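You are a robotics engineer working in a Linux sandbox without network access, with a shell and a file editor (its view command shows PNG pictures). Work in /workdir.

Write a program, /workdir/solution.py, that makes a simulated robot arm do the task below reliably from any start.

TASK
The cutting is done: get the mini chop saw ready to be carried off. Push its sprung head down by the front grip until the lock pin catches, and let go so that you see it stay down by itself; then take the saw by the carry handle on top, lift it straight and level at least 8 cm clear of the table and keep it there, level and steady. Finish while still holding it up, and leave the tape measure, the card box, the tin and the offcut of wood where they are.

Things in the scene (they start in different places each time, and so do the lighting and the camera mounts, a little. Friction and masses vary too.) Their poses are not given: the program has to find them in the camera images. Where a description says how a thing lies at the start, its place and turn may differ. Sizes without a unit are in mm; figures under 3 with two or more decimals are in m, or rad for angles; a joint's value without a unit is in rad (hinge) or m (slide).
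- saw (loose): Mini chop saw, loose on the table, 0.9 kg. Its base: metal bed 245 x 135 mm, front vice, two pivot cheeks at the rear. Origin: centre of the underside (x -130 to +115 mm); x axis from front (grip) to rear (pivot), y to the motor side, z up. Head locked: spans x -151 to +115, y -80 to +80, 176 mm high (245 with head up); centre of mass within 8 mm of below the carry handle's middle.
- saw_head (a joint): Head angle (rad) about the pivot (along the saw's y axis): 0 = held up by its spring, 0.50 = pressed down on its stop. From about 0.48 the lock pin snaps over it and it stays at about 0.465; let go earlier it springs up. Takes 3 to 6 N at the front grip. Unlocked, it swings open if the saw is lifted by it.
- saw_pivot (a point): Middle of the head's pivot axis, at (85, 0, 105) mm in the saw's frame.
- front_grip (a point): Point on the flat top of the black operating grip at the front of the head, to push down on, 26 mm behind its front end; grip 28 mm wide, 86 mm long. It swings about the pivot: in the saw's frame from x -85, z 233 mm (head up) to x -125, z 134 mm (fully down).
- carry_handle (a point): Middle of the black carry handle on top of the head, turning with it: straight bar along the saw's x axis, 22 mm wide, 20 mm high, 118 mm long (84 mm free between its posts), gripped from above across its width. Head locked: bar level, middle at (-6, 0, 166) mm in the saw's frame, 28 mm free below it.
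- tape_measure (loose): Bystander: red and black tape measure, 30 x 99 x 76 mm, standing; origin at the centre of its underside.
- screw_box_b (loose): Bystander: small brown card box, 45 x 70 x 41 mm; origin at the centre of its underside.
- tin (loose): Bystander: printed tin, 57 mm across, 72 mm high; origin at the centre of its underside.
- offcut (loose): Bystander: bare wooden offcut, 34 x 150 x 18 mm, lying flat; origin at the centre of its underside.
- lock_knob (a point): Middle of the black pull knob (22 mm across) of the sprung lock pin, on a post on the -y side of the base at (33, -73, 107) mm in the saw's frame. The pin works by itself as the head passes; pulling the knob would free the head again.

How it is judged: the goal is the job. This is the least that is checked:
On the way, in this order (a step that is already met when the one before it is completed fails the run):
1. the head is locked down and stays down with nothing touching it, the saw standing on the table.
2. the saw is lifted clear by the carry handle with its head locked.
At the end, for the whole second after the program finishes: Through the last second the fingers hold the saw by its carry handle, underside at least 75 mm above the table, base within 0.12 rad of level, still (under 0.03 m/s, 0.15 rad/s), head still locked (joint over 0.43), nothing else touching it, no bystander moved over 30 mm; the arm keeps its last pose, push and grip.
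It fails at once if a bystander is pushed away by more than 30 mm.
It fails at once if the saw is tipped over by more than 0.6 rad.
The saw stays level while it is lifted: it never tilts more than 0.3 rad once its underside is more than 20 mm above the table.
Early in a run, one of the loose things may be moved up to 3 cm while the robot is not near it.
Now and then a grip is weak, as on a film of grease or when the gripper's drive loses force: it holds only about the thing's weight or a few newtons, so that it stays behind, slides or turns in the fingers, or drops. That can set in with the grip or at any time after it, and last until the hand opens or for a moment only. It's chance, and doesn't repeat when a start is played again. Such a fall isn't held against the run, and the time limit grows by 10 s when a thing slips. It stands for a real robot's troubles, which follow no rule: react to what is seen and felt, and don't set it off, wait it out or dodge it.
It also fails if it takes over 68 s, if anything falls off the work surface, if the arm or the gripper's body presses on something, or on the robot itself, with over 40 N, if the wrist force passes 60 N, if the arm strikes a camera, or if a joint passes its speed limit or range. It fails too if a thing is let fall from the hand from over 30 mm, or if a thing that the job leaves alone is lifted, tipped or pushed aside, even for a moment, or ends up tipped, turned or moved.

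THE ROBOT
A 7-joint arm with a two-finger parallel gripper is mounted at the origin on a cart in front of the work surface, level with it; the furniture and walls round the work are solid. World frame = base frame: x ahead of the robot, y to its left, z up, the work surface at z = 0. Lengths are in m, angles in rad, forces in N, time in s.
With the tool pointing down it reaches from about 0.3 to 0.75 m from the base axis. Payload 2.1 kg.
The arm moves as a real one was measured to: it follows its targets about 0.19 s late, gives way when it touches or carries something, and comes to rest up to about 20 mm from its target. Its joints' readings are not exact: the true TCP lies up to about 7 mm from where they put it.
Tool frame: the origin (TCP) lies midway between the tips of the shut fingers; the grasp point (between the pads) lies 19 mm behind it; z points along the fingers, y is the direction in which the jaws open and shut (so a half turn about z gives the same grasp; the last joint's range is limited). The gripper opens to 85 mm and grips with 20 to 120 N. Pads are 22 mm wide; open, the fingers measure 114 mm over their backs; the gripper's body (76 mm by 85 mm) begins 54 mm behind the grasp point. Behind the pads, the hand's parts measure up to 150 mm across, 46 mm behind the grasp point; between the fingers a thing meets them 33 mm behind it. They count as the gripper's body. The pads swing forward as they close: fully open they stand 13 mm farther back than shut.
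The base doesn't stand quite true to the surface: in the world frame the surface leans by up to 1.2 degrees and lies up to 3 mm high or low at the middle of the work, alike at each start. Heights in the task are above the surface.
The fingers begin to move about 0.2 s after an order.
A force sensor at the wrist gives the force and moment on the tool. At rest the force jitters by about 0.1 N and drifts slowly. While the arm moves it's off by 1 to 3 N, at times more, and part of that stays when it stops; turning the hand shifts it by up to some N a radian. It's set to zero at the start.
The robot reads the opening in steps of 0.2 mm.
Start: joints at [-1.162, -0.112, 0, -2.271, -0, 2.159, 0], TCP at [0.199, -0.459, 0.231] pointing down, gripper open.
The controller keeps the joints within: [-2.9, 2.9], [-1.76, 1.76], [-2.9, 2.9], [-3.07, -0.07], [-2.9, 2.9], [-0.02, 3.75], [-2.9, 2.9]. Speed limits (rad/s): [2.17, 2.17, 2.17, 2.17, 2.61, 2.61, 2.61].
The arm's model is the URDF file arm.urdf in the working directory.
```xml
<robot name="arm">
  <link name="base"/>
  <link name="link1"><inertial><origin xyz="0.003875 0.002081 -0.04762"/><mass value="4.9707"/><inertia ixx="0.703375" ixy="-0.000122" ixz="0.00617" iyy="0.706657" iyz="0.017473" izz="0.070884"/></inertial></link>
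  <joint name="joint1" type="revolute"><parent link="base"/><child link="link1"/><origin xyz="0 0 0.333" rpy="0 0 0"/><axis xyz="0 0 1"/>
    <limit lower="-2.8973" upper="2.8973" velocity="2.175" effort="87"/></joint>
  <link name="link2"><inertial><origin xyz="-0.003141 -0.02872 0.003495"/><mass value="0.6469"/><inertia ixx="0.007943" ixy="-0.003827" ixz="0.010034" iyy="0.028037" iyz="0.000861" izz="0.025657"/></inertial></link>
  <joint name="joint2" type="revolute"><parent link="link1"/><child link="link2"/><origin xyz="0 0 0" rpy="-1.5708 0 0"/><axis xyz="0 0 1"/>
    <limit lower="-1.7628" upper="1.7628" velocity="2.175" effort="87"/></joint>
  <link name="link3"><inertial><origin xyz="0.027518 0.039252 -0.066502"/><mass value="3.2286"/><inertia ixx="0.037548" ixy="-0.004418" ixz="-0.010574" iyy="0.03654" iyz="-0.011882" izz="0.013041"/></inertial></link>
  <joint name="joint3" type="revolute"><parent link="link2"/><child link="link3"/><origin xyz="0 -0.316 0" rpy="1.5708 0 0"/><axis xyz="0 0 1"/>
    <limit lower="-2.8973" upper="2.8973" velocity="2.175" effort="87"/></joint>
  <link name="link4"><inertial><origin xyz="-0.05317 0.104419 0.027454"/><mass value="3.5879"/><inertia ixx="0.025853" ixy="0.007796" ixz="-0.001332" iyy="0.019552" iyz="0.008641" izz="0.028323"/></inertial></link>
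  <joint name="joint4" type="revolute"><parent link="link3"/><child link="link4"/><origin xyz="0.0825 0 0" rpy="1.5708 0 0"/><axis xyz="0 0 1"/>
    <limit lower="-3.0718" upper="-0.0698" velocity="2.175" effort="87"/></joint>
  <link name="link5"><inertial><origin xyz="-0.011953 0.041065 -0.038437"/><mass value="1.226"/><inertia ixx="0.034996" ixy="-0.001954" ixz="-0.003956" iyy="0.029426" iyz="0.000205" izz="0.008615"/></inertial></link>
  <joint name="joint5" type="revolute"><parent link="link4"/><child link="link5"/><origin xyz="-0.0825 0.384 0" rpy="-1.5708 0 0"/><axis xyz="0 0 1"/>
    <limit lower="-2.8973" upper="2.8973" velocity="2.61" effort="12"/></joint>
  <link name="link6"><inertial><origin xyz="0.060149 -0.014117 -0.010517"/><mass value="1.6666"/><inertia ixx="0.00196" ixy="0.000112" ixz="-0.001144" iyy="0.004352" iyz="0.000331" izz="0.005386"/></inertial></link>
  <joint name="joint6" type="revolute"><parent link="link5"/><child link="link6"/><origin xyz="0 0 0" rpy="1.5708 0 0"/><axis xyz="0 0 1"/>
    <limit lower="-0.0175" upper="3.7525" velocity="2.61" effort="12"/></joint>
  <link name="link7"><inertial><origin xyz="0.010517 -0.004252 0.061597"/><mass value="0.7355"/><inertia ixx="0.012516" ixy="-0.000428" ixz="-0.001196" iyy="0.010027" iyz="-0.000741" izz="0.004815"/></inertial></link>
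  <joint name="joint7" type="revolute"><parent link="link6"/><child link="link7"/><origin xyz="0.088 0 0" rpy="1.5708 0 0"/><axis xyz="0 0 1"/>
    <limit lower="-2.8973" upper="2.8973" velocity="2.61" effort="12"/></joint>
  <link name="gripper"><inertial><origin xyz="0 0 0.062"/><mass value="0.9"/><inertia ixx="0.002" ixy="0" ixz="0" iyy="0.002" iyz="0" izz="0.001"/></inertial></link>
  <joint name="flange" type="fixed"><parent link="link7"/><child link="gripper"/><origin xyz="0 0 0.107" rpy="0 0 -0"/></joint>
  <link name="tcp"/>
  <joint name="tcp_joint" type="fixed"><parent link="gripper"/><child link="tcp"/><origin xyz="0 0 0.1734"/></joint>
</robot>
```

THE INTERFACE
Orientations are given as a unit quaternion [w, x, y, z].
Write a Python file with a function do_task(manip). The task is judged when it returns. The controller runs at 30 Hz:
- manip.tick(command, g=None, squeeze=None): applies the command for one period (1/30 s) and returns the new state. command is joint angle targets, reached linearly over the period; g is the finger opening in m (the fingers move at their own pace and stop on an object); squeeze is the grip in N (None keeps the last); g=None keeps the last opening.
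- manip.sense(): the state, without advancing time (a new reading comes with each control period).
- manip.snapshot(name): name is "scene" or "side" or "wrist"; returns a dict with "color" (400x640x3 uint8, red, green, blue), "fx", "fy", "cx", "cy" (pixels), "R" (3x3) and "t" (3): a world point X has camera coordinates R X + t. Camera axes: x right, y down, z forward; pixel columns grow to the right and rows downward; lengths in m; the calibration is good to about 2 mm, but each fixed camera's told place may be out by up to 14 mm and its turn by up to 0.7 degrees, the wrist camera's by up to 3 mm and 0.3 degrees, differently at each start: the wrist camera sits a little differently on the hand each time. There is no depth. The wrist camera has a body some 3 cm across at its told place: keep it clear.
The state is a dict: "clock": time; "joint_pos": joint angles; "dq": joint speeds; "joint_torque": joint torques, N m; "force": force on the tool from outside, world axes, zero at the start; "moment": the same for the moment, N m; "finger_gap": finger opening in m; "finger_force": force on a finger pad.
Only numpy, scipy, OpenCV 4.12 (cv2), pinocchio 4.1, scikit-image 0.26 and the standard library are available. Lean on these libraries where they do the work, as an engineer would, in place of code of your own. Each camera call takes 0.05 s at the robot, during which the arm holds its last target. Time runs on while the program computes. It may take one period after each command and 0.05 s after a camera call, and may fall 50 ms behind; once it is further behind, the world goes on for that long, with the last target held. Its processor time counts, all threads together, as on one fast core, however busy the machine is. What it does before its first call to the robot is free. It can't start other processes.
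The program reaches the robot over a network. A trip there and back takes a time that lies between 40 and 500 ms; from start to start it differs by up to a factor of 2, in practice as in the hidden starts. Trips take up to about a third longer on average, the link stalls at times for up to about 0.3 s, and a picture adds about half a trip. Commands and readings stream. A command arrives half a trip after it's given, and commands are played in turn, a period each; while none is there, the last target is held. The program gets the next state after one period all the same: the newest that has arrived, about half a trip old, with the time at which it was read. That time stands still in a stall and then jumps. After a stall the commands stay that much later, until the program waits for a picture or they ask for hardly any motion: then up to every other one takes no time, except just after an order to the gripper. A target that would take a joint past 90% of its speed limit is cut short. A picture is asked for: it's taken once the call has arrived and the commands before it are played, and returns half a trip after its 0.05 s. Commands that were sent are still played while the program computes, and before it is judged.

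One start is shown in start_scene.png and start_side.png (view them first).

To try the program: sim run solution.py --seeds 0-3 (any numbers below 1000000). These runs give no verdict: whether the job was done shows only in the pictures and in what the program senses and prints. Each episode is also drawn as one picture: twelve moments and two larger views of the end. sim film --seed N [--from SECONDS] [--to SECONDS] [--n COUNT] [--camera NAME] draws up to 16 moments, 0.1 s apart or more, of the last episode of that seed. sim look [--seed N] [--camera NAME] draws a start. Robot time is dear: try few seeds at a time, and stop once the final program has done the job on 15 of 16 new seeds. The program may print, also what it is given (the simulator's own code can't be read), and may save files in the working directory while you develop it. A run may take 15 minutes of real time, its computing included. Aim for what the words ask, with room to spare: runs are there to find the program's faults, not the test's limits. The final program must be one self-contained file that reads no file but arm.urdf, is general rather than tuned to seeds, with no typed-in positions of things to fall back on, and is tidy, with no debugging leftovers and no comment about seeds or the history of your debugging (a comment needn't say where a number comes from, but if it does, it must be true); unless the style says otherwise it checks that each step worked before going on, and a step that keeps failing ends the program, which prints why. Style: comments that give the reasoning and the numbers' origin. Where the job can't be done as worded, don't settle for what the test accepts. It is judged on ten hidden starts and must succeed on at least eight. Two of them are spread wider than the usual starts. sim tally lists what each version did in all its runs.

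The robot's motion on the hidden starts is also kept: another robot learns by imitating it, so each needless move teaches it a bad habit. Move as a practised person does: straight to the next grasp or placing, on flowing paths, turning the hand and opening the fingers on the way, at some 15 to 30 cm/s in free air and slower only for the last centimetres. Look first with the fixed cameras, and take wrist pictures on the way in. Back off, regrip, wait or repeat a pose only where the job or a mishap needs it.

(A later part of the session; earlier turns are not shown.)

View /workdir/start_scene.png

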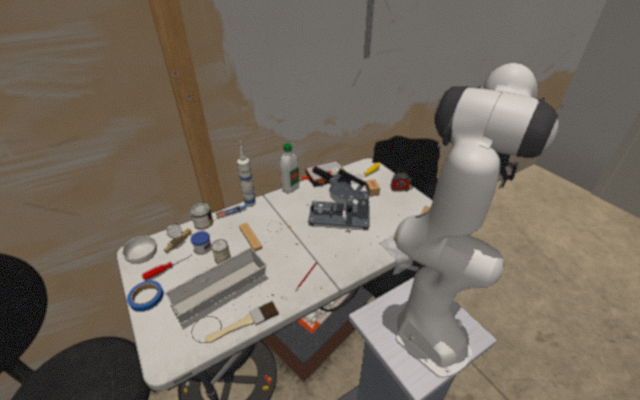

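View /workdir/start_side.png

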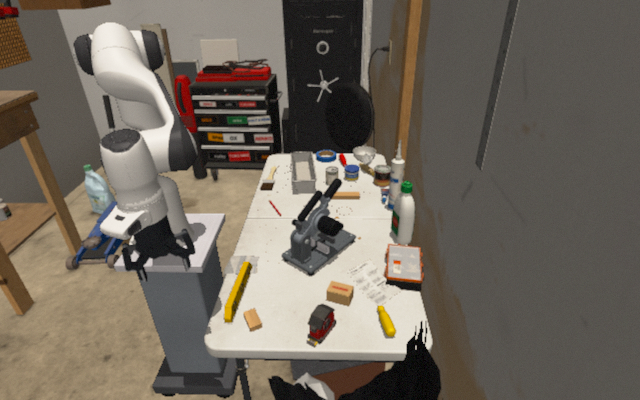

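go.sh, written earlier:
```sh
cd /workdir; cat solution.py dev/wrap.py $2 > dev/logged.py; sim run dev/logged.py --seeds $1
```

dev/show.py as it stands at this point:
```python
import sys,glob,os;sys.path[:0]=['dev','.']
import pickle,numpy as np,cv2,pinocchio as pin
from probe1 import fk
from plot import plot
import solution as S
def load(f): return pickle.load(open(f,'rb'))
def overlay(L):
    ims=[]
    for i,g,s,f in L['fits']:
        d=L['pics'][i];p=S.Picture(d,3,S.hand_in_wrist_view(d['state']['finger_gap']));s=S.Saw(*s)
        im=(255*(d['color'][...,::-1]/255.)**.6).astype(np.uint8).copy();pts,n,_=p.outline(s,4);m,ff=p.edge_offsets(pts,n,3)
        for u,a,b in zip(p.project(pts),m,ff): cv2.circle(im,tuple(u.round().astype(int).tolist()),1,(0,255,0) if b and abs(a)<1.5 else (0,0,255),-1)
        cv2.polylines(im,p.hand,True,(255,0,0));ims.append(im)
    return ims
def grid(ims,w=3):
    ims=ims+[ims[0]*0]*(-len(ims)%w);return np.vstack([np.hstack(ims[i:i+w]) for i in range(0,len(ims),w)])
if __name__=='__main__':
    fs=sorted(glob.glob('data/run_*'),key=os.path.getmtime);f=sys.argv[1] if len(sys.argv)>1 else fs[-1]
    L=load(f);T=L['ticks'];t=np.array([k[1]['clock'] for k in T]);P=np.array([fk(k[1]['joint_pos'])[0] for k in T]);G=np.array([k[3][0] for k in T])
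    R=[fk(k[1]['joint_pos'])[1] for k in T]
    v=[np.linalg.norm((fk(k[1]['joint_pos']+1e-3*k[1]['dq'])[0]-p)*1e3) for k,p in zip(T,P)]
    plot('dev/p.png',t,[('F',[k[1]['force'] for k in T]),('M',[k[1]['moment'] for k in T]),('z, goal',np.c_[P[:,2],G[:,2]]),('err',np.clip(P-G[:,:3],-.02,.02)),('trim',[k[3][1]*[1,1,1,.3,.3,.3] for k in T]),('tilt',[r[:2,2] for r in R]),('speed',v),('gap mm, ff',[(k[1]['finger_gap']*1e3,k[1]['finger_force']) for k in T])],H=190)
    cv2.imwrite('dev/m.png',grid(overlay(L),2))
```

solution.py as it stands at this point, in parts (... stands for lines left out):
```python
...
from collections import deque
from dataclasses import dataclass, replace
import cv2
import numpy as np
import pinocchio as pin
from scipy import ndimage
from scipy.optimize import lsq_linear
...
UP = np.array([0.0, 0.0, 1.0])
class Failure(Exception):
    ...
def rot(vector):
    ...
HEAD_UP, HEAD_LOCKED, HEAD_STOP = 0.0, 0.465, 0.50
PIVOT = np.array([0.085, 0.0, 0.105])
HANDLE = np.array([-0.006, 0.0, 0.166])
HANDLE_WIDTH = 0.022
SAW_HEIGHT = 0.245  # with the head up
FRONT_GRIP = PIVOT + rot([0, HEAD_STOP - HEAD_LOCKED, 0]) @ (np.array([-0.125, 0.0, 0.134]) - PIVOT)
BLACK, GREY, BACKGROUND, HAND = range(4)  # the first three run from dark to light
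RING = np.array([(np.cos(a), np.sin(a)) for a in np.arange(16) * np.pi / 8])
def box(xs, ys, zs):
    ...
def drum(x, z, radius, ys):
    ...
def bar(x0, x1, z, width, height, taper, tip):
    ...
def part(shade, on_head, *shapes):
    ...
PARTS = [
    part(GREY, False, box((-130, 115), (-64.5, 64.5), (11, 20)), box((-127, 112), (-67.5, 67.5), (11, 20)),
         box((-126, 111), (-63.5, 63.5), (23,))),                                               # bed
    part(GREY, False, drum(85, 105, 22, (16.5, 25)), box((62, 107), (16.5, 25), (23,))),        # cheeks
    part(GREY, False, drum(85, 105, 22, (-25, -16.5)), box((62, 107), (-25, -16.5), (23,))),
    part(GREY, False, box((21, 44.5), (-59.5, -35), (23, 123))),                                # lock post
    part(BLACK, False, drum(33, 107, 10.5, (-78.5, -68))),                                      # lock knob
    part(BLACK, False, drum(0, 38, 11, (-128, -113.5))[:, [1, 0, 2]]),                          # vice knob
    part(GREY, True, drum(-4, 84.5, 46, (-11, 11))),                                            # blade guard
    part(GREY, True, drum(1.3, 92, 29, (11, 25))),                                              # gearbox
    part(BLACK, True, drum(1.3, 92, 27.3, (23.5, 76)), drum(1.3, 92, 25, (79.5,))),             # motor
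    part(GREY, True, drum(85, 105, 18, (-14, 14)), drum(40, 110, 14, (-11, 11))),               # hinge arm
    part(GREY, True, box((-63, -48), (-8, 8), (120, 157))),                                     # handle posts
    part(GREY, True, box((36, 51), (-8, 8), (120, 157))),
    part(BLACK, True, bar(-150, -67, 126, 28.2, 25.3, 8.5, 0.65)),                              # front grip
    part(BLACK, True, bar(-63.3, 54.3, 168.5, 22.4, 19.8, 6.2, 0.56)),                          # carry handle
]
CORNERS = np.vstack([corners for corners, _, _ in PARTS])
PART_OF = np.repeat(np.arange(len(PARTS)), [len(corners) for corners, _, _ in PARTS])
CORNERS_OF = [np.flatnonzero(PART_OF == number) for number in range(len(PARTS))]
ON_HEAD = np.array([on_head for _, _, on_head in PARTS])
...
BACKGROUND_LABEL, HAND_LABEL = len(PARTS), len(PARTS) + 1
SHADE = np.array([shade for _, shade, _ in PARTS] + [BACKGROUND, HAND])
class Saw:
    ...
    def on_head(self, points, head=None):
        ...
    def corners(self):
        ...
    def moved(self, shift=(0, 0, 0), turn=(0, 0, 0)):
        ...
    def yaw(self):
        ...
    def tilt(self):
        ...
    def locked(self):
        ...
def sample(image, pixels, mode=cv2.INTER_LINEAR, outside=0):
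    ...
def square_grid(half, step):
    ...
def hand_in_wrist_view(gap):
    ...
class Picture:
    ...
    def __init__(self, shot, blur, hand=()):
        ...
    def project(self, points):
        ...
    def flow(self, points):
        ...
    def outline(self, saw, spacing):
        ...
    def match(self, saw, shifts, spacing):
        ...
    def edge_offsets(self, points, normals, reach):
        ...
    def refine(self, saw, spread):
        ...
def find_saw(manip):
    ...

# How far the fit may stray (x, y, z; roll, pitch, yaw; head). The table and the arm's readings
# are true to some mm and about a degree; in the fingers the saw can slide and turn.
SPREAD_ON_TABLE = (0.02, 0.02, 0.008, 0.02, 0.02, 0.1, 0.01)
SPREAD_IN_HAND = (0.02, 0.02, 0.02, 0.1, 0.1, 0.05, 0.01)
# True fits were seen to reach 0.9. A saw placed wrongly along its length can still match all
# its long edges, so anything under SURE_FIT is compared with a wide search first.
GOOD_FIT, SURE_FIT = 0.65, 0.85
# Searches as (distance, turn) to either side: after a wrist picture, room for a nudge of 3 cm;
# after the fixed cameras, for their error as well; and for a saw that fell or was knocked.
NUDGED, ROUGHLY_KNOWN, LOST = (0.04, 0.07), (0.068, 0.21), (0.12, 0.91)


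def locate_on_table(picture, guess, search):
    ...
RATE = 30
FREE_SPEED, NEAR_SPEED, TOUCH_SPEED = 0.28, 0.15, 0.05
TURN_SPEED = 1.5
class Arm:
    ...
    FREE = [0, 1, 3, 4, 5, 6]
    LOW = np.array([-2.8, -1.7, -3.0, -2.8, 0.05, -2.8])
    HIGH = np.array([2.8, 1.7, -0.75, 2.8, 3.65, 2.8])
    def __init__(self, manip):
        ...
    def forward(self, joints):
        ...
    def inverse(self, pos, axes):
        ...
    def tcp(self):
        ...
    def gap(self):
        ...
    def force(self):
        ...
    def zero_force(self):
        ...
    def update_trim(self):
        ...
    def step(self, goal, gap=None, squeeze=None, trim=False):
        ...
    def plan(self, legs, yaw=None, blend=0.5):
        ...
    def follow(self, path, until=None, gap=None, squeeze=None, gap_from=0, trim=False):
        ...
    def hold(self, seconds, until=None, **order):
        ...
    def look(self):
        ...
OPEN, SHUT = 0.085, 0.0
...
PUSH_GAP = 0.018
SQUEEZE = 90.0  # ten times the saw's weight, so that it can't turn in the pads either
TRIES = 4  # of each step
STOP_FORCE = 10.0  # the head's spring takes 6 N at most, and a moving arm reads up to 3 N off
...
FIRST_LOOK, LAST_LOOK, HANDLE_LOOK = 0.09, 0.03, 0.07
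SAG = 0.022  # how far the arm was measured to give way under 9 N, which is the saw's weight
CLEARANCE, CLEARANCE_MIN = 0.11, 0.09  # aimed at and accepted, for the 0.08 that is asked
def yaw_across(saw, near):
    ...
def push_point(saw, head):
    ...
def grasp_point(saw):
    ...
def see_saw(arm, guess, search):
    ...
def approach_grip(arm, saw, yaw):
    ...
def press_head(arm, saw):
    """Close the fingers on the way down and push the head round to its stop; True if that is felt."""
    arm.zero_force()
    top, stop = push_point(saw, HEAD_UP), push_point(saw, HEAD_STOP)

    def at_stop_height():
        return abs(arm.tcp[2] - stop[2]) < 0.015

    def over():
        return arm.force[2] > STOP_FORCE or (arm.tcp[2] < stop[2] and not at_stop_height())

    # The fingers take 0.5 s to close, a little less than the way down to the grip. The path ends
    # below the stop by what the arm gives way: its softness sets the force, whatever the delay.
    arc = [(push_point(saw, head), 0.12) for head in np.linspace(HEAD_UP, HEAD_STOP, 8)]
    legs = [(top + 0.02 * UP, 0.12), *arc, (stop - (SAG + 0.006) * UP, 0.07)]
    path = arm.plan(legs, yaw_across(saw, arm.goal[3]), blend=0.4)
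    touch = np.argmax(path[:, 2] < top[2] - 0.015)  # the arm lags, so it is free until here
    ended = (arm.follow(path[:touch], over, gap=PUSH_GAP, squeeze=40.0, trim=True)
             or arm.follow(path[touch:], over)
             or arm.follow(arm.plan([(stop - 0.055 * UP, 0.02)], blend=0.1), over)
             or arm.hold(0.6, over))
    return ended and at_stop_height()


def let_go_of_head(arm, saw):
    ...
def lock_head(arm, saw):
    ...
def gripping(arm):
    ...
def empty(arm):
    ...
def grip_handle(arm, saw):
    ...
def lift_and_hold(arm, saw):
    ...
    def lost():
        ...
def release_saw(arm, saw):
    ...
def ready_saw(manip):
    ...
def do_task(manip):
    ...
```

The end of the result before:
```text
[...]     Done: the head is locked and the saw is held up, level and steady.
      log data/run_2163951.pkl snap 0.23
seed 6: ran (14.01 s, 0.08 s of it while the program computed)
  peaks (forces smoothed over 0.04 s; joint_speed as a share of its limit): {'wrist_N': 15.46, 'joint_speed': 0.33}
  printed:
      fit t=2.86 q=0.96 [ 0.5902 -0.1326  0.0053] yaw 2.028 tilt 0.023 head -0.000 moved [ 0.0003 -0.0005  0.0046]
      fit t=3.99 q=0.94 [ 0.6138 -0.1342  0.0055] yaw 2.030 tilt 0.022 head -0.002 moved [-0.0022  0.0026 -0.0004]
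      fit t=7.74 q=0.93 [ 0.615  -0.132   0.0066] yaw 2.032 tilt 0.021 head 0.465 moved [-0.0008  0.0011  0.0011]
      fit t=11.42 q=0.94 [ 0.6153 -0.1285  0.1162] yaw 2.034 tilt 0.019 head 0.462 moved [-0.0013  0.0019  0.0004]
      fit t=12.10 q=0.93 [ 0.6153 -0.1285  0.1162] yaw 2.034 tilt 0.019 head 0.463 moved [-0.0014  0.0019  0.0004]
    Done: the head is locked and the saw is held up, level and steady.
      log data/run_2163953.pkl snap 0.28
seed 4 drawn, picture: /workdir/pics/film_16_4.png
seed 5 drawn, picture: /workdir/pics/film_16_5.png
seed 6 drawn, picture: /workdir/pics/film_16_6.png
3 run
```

```bash
cd /workdir; sed -i 's/GOOD_FIT, SURE_FIT = 0.65, 0.85/GOOD_FIT, SURE_FIT = 0.7, 0.85/' solution.py; python3 dev/show.py data/run_2163951.pkl; bash dev/go.sh 8-13
```

View /workdir/dev/p.png

View /workdir/pics/film_16_6.png

```text
seed 8: ran (13.63 s, 0.09 s of it while the program computed)
  peaks (forces smoothed over 0.04 s; joint_speed as a share of its limit): {'wrist_N': 22.8, 'joint_speed': 0.37}
  printed:
      fit t=3.02 q=0.97 [0.5242 0.0674 0.0066] yaw -0.438 tilt 0.012 head -0.001 moved [-0.0017  0.0028  0.007 ]
      fit t=4.16 q=0.95 [0.5241 0.0694 0.0073] yaw -0.437 tilt 0.012 head -0.001 moved [ 0.0017 -0.0013  0.0011]
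      fit t=7.68 q=0.98 [0.5233 0.0709 0.0056] yaw -0.433 tilt 0.018 head 0.466 moved [ 0.0002 -0.0017 -0.002 ]
      fit t=11.02 q=0.93 [0.5232 0.0725 0.1164] yaw -0.430 tilt 0.035 head 0.459 moved [-0.0017  0.0009  0.0004]
      fit t=11.93 q=0.94 [0.5232 0.0725 0.1164] yaw -0.430 tilt 0.035 head 0.459 moved [-0.0017  0.0009  0.0004]
    Done: the head is locked and the saw is held up, level and steady.
      log data/run_2164390.pkl snap 0.19
seed 9: ran (13.14 s, 0.06 s of it while the program computed)
  peaks (forces smoothed over 0.04 s; joint_speed as a share of its limit): {'wrist_N': 18.3, 'joint_speed': 0.3}
  printed:
      fit t=2.43 q=0.95 [ 0.5302 -0.0705  0.0041] yaw 0.839 tilt 0.018 head -0.001 moved [ 0.0032 -0.0016  0.0037]
      fit t=3.42 q=0.93 [ 0.5312 -0.0697  0.0041] yaw 0.840 tilt 0.018 head -0.003 moved [ 0.0009  0.0007 -0.0003]
      fit t=7.08 q=0.96 [ 0.5328 -0.0671  0.0051] yaw 0.843 tilt 0.015 head 0.462 moved [0.0004 0.0008 0.0013]
      fit t=10.72 q=0.95 [ 0.5337 -0.064   0.1142] yaw 0.844 tilt 0.010 head 0.456 moved [0.0016 0.0001 0.0005]
      fit t=11.37 q=0.94 [ 0.5337 -0.064   0.1142] yaw 0.844 tilt 0.010 head 0.456 moved [0.0016 0.0001 0.0005]
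    Done: the head is locked and the saw is held up, level and steady.
      log data/run_2164388.pkl snap 0.23
seed 10: ran (13.72 s, 0.08 s of it while the program computed)
  peaks (forces smoothed over 0.04 s; joint_speed as a share of its limit): {'wrist_N': 16.6, 'joint_speed': 0.32}
  printed:
      fit t=3.23 q=0.99 [0.5843 0.0249 0.0036] yaw -2.565 tilt 0.023 head -0.001 moved [-0.0018  0.0018  0.0033]
      fit t=4.22 q=0.97 [0.5908 0.0064 0.0046] yaw -2.564 tilt 0.024 head -0.002 moved [-0.0018 -0.0003  0.0006]
      fit t=7.91 q=0.96 [0.5899 0.0083 0.0034] yaw -2.559 tilt 0.023 head 0.466 moved [-0.0001 -0.     -0.0013]
      fit t=11.47 q=0.93 [0.5933 0.0113 0.1143] yaw -2.556 tilt 0.016 head 0.464 moved [0.0006 0.0009 0.0002]
      fit t=12.06 q=0.93 [0.5933 0.0113 0.1143] yaw -2.556 tilt 0.016 head 0.464 moved [0.0006 0.0009 0.0002]
    Done: the head is locked and the saw is held up, level and steady.
      log data/run_2164365.pkl snap 0.18
seed 11: ran (13.32 s, 0.12 s of it while the program computed)
  peaks (forces smoothed over 0.04 s; joint_speed as a share of its limit): {'wrist_N': 16.97, 'joint_speed': 0.4}
  printed:
      fit t=2.73 q=0.96 [ 0.5818 -0.0564  0.0013] yaw 1.364 tilt 0.018 head -0.004 moved [0.0023 0.0012 0.001 ]
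      fit t=3.65 q=0.95 [ 0.5738 -0.0301  0.0006] yaw 1.361 tilt 0.017 head -0.005 moved [-0.001   0.0018 -0.001 ]
      fit t=7.38 q=0.96 [ 0.5752 -0.0269  0.0036] yaw 1.366 tilt 0.013 head 0.465 moved [0.0001 0.0009 0.003 ]
      fit t=10.92 q=0.93 [ 0.5766 -0.025   0.1147] yaw 1.366 tilt 0.002 head 0.459 moved [0.002  0.0004 0.0004]
      fit t=11.56 q=0.93 [ 0.5766 -0.025   0.1147] yaw 1.366 tilt 0.002 head 0.459 moved [0.002  0.0003 0.0004]
    Done: the head is locked and the saw is held up, level and steady.
      log data/run_2164379.pkl snap 0.23
seed 12: ran (13.91 s, 0.13 s of it while the program computed)
  peaks (forces smoothed over 0.04 s; joint_speed as a share of its limit): {'wrist_N': 15.01, 'joint_speed': 0.3}
  printed:
      fit t=3.20 q=0.98 [0.5516 0.0143 0.0067] yaw -2.056 tilt 0.022 head -0.001 moved [-0.0011  0.0009  0.0067]
      fit t=4.33 q=0.98 [0.5519 0.0158 0.0078] yaw -2.054 tilt 0.023 head 0.000 moved [0.0001 0.0031 0.001 ]
      fit t=7.92 q=0.97 [0.5507 0.0178 0.0067] yaw -2.050 tilt 0.022 head 0.466 moved [-0.0005 -0.0006 -0.0013]
      fit t=11.53 q=0.94 [0.5505 0.0206 0.1148] yaw -2.048 tilt 0.018 head 0.464 moved [-0.0007  0.0022  0.    ]
      fit t=12.16 q=0.94 [0.5505 0.0206 0.1148] yaw -2.048 tilt 0.018 head 0.464 moved [-0.0007  0.0022  0.    ]
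    Done: the head is locked and the saw is held up, level and steady.
      log data/run_2164507.pkl snap 0.22
seed 13: ran (13.57 s, 0.06 s of it while the program computed)
  peaks (forces smoothed over 0.04 s; joint_speed as a share of its limit): {'wrist_N': 16.3, 'joint_speed': 0.31}
  printed:
      fit t=3.13 q=0.96 [0.4856 0.0711 0.0059] yaw 2.793 tilt 0.019 head -0.002 moved [-0.      0.001   0.0054]
      fit t=3.98 q=0.97 [0.4855 0.0719 0.0058] yaw 2.795 tilt 0.020 head -0.003 moved [-0.004   0.0025 -0.0006]
      fit t=7.56 q=0.95 [0.4853 0.0745 0.0062] yaw 2.798 tilt 0.018 head 0.467 moved [ 0.0011 -0.0006  0.0003]
      fit t=11.22 q=0.91 [0.485  0.0779 0.1144] yaw 2.798 tilt 0.017 head 0.463 moved [-0.0006  0.0012 -0.0002]
      fit t=11.83 q=0.91 [0.4849 0.0779 0.1144] yaw 2.798 tilt 0.017 head 0.463 moved [-0.0006  0.0011 -0.0002]
    Done: the head is locked and the saw is held up, level and steady.
      log data/run_2164525.pkl snap 0.23
seed 8 drawn, picture: /workdir/pics/film_22_8.png
seed 9 drawn, picture: /workdir/pics/film_22_9.png
seed 10 drawn, picture: /workdir/pics/film_22_10.png
seed 11 drawn, picture: /workdir/pics/film_22_11.png
seed 12 drawn, picture: /workdir/pics/film_22_12.png
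seed 13 drawn, picture: /workdir/pics/film_22_13.png
6 run
```

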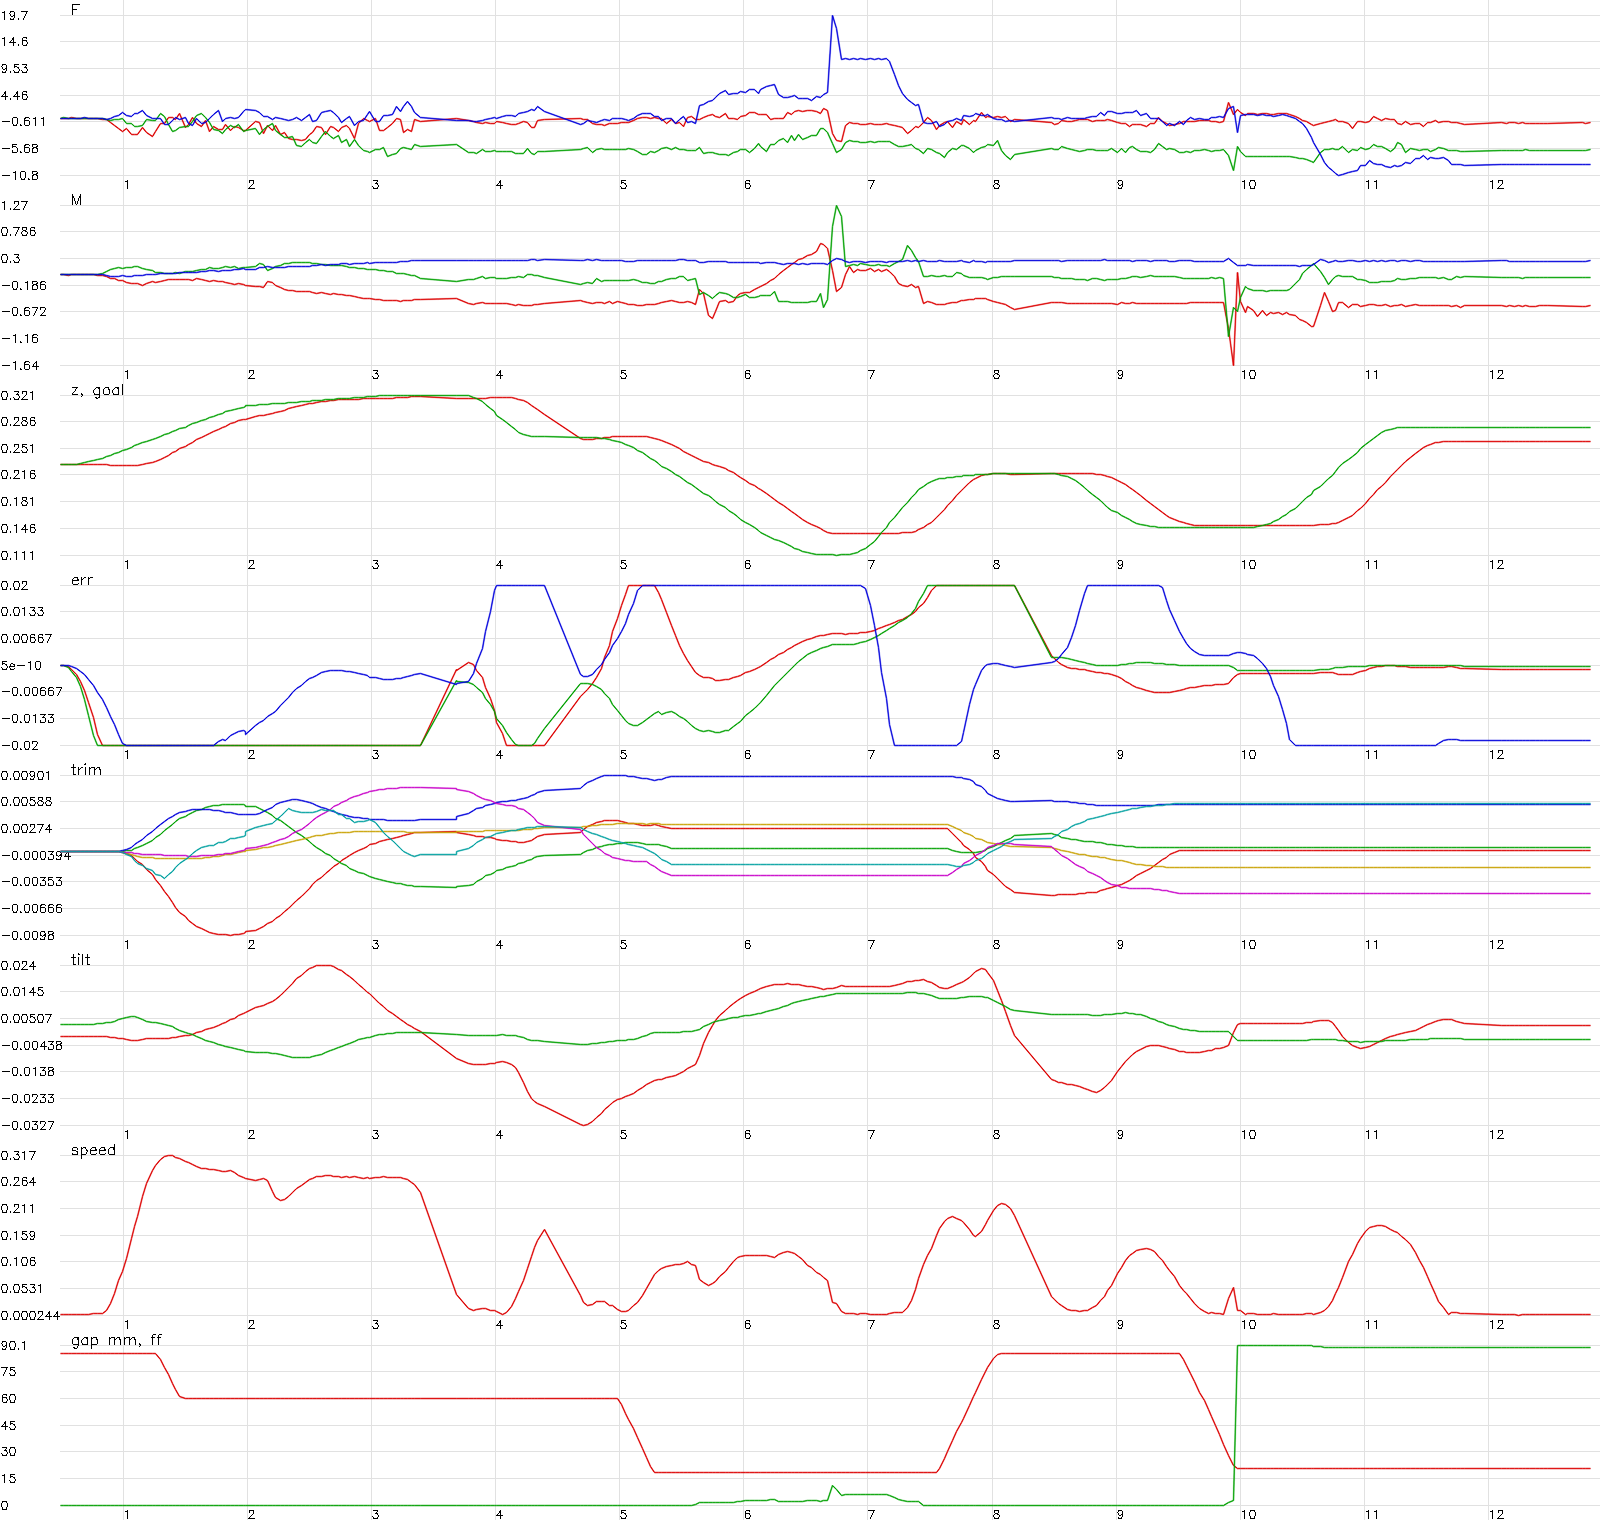

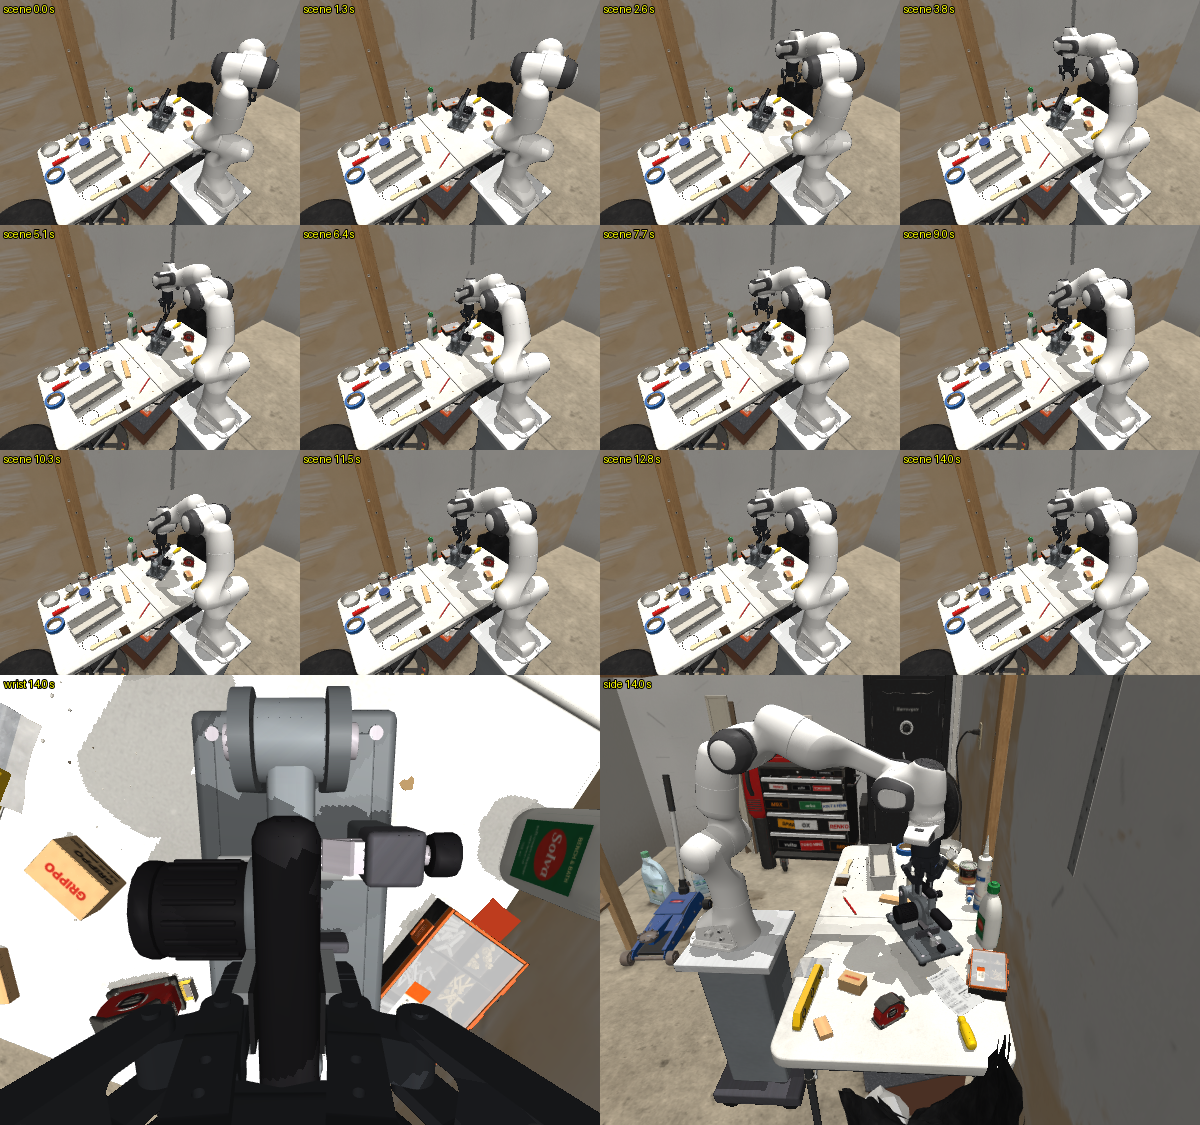

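```bash
cd /workdir; python3 - <<'E'
s=open('solution.py').read()
a="(stop - (SAG + 0.006) * UP, 0.07)]"
assert a in s
s=s.replace(a,"(stop - (SAG + 0.006) * UP, TOUCH_SPEED)]")
open('solution.py','w').write(s)
import sys;sys.path[:0]=['dev','.']
from show import *
for f in sorted(glob.glob('data/run_*'),key=os.path.getmtime):
    T=load(f)['ticks'];ff=np.array([k[1]['finger_force'] for k in T]);i=np.argmax(ff>60);print(f[-11:-4],ff[i:].min().round(1),round(T[-1][1]['finger_gap'],4),end=' | ')
E
cat > dev/inj.py <<'E'
# scripted grip faults, one per successive lift: (start tick, ticks, opening or None, hide it from the readings)
_lh=lift_and_hold; _st8=dict(n=-1,k=None)
def lift_and_hold(arm,saw):
    _st8['n']+=1;_st8['k']=0
    r=_lh(arm,saw); print('  lift result',r,'t=%.1f'%arm.state['clock'],'gap %.4f'%arm.gap,arm.force); return r
def _tick(s,c,g=None,squeeze=None):
    fake=None
    if g==OPEN: _st8['k']=None
    if _st8['k'] is not None and _st8['n']<len(FAULTS):
        a,n,op,hide=FAULTS[_st8['n']];k=_st8['k'];_st8['k']+=1
        if op and k==a: g=op
        if op and k==a+n: g=0.
        if hide and a<=k<a+n+14: fake=dict(finger_gap=.0208,finger_force=89.)
        if not op and k>=a: fake=dict(finger_force=6.)
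    r=s.m.tick(c,g,squeeze); _L['ticks'].append((np.array(c),r,g,_L.get('goal')))
    return dict(r,**fake) if fake else r
_M.tick=_tick
E
(echo "FAULTS=[(0,26,.025,True),(50,9,.027,False),(25,0,None,False)]"; cat dev/inj.py) > dev/i1.py
(echo "FAULTS=[(46,1,.0215,True),(62,2,.022,True),(30,2,.022,True)]"; cat dev/inj.py) > dev/i2.py
bash dev/go.sh 9 dev/i1.py; python3 dev/show.py; cp dev/p.png dev/p1.png; bash dev/go.sh 12 dev/i2.py; python3 dev/show.py
```

View /workdir/dev/p1.png

View /workdir/dev/p.png

```text
2158426 88.9 0.0208 | 2159520 88.7 0.0206 | 2159528 89.1 0.0206 | 2159532 88.2 0.0209 | 2159564 88.5 0.0208 | 2162222 88.5 0.0208 | 2162225 89.2 0.0208 | 2162238 89.3 0.0206 | 2162249 88.0 0.0208 | 2163150 89.3 0.0206 | 2163155 88.5 0.0208 | 2163951 88.8 0.0208 | 2163953 88.9 0.0208 | 2163954 88.5 0.0208 | 2164365 88.0 0.0209 | 2164379 87.9 0.0209 | 2164388 87.8 0.0208 | 2164390 89.0 0.0208 | 2164507 88.7 0.0206 | 2164525 88.3 0.0208 | seed 9: ran (27.38 s, 0.12 s of it while the program computed)
  peaks (forces smoothed over 0.04 s; joint_speed as a share of its limit): {'wrist_N': 14.69, 'joint_speed': 0.31}
  printed:
      fit t=2.44 q=0.95 [ 0.5302 -0.0706  0.0041] yaw 0.840 tilt 0.018 head -0.001 moved [ 0.0032 -0.0015  0.0037]
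      fit t=3.43 q=0.94 [ 0.5312 -0.0697  0.0041] yaw 0.840 tilt 0.018 head -0.003 moved [ 0.0009  0.0007 -0.0003]
      fit t=7.18 q=0.96 [ 0.5327 -0.0671  0.0052] yaw 0.843 tilt 0.015 head 0.462 moved [0.0003 0.0008 0.0014]
      lift result the grip gave way during the lift t=10.3 gap 0.0029 [ 0.1119 -0.62   -0.5174]
    Letting go to grip again: the grip gave way during the lift.
      fit t=11.28 q=0.96 [ 0.5328 -0.0677  0.0051] yaw 0.842 tilt 0.016 head 0.465 moved [-0.0016  0.0015 -0.    ]
      fit t=14.97 q=0.93 [ 0.5343 -0.0643  0.113 ] yaw 0.844 tilt 0.013 head 0.457 moved [-0.0006  0.0025 -0.002 ]
      lift result the saw no longer hangs in the fingers t=15.2 gap 0.0269 [-0.8632  0.2416 -1.0293]
    Letting go to grip again: the saw no longer hangs in the fingers.
      fit t=16.79 q=0.96 [ 0.5612 -0.0754  0.0058] yaw 0.726 tilt 0.014 head 0.462 moved [-0.0006  0.0024  0.0009]
      lift result the grip gave way during the lift t=19.5 gap 0.0206 [  0.5303   0.3422 -10.9076]
    Letting go to grip again: the grip gave way during the lift.
      fit t=21.87 q=0.95 [ 0.5562 -0.0717  0.0054] yaw 0.729 tilt 0.016 head 0.461 moved [ 0.0014  0.0018 -0.0001]
      fit t=24.96 q=0.94 [ 0.5571 -0.0702  0.1162] yaw 0.729 tilt 0.013 head 0.455 moved [ 0.0026 -0.0025  0.001 ]
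      fit t=25.61 q=0.93 [ 0.557  -0.0702  0.1162] yaw 0.729 tilt 0.013 head 0.455 moved [ 0.0026 -0.0025  0.001 ]
      lift result None t=25.9 gap 0.0209 [-0.0316 -0.0523 -9.4851]
    Done: the head is locked and the saw is held up, level and steady.
      log data/run_2165276.pkl snap 0.23
seed 9 drawn, picture: /workdir/pics/film_23_9.png
1 run
seed 12: ran (14.01 s, 0.07 s of it while the program computed)
  peaks (forces smoothed over 0.04 s; joint_speed as a share of its limit): {'wrist_N': 12.01, 'joint_speed': 0.3}
  printed:
      fit t=3.19 q=0.99 [0.5516 0.0143 0.0067] yaw -2.056 tilt 0.022 head -0.000 moved [-0.0011  0.0009  0.0067]
      fit t=4.28 q=0.97 [0.5519 0.0159 0.0079] yaw -2.054 tilt 0.023 head -0.000 moved [0.0001 0.0031 0.001 ]
      fit t=8.01 q=0.98 [0.5507 0.0178 0.0067] yaw -2.050 tilt 0.022 head 0.466 moved [-0.0005 -0.0007 -0.0013]
      fit t=11.61 q=0.93 [0.5505 0.0207 0.1148] yaw -2.048 tilt 0.018 head 0.464 moved [-0.0006  0.0023  0.    ]
      fit t=12.25 q=0.93 [0.5503 0.0207 0.1148] yaw -2.048 tilt 0.018 head 0.464 moved [-0.0007  0.0023 -0.    ]
      lift result None t=12.6 gap 0.0206 [-0.4706 -0.0157 -9.3609]
    Done: the head is locked and the saw is held up, level and steady.
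      log data/run_2165537.pkl snap 0.22
seed 12 drawn, picture: /workdir/pics/film_24_12.png
1 run
```

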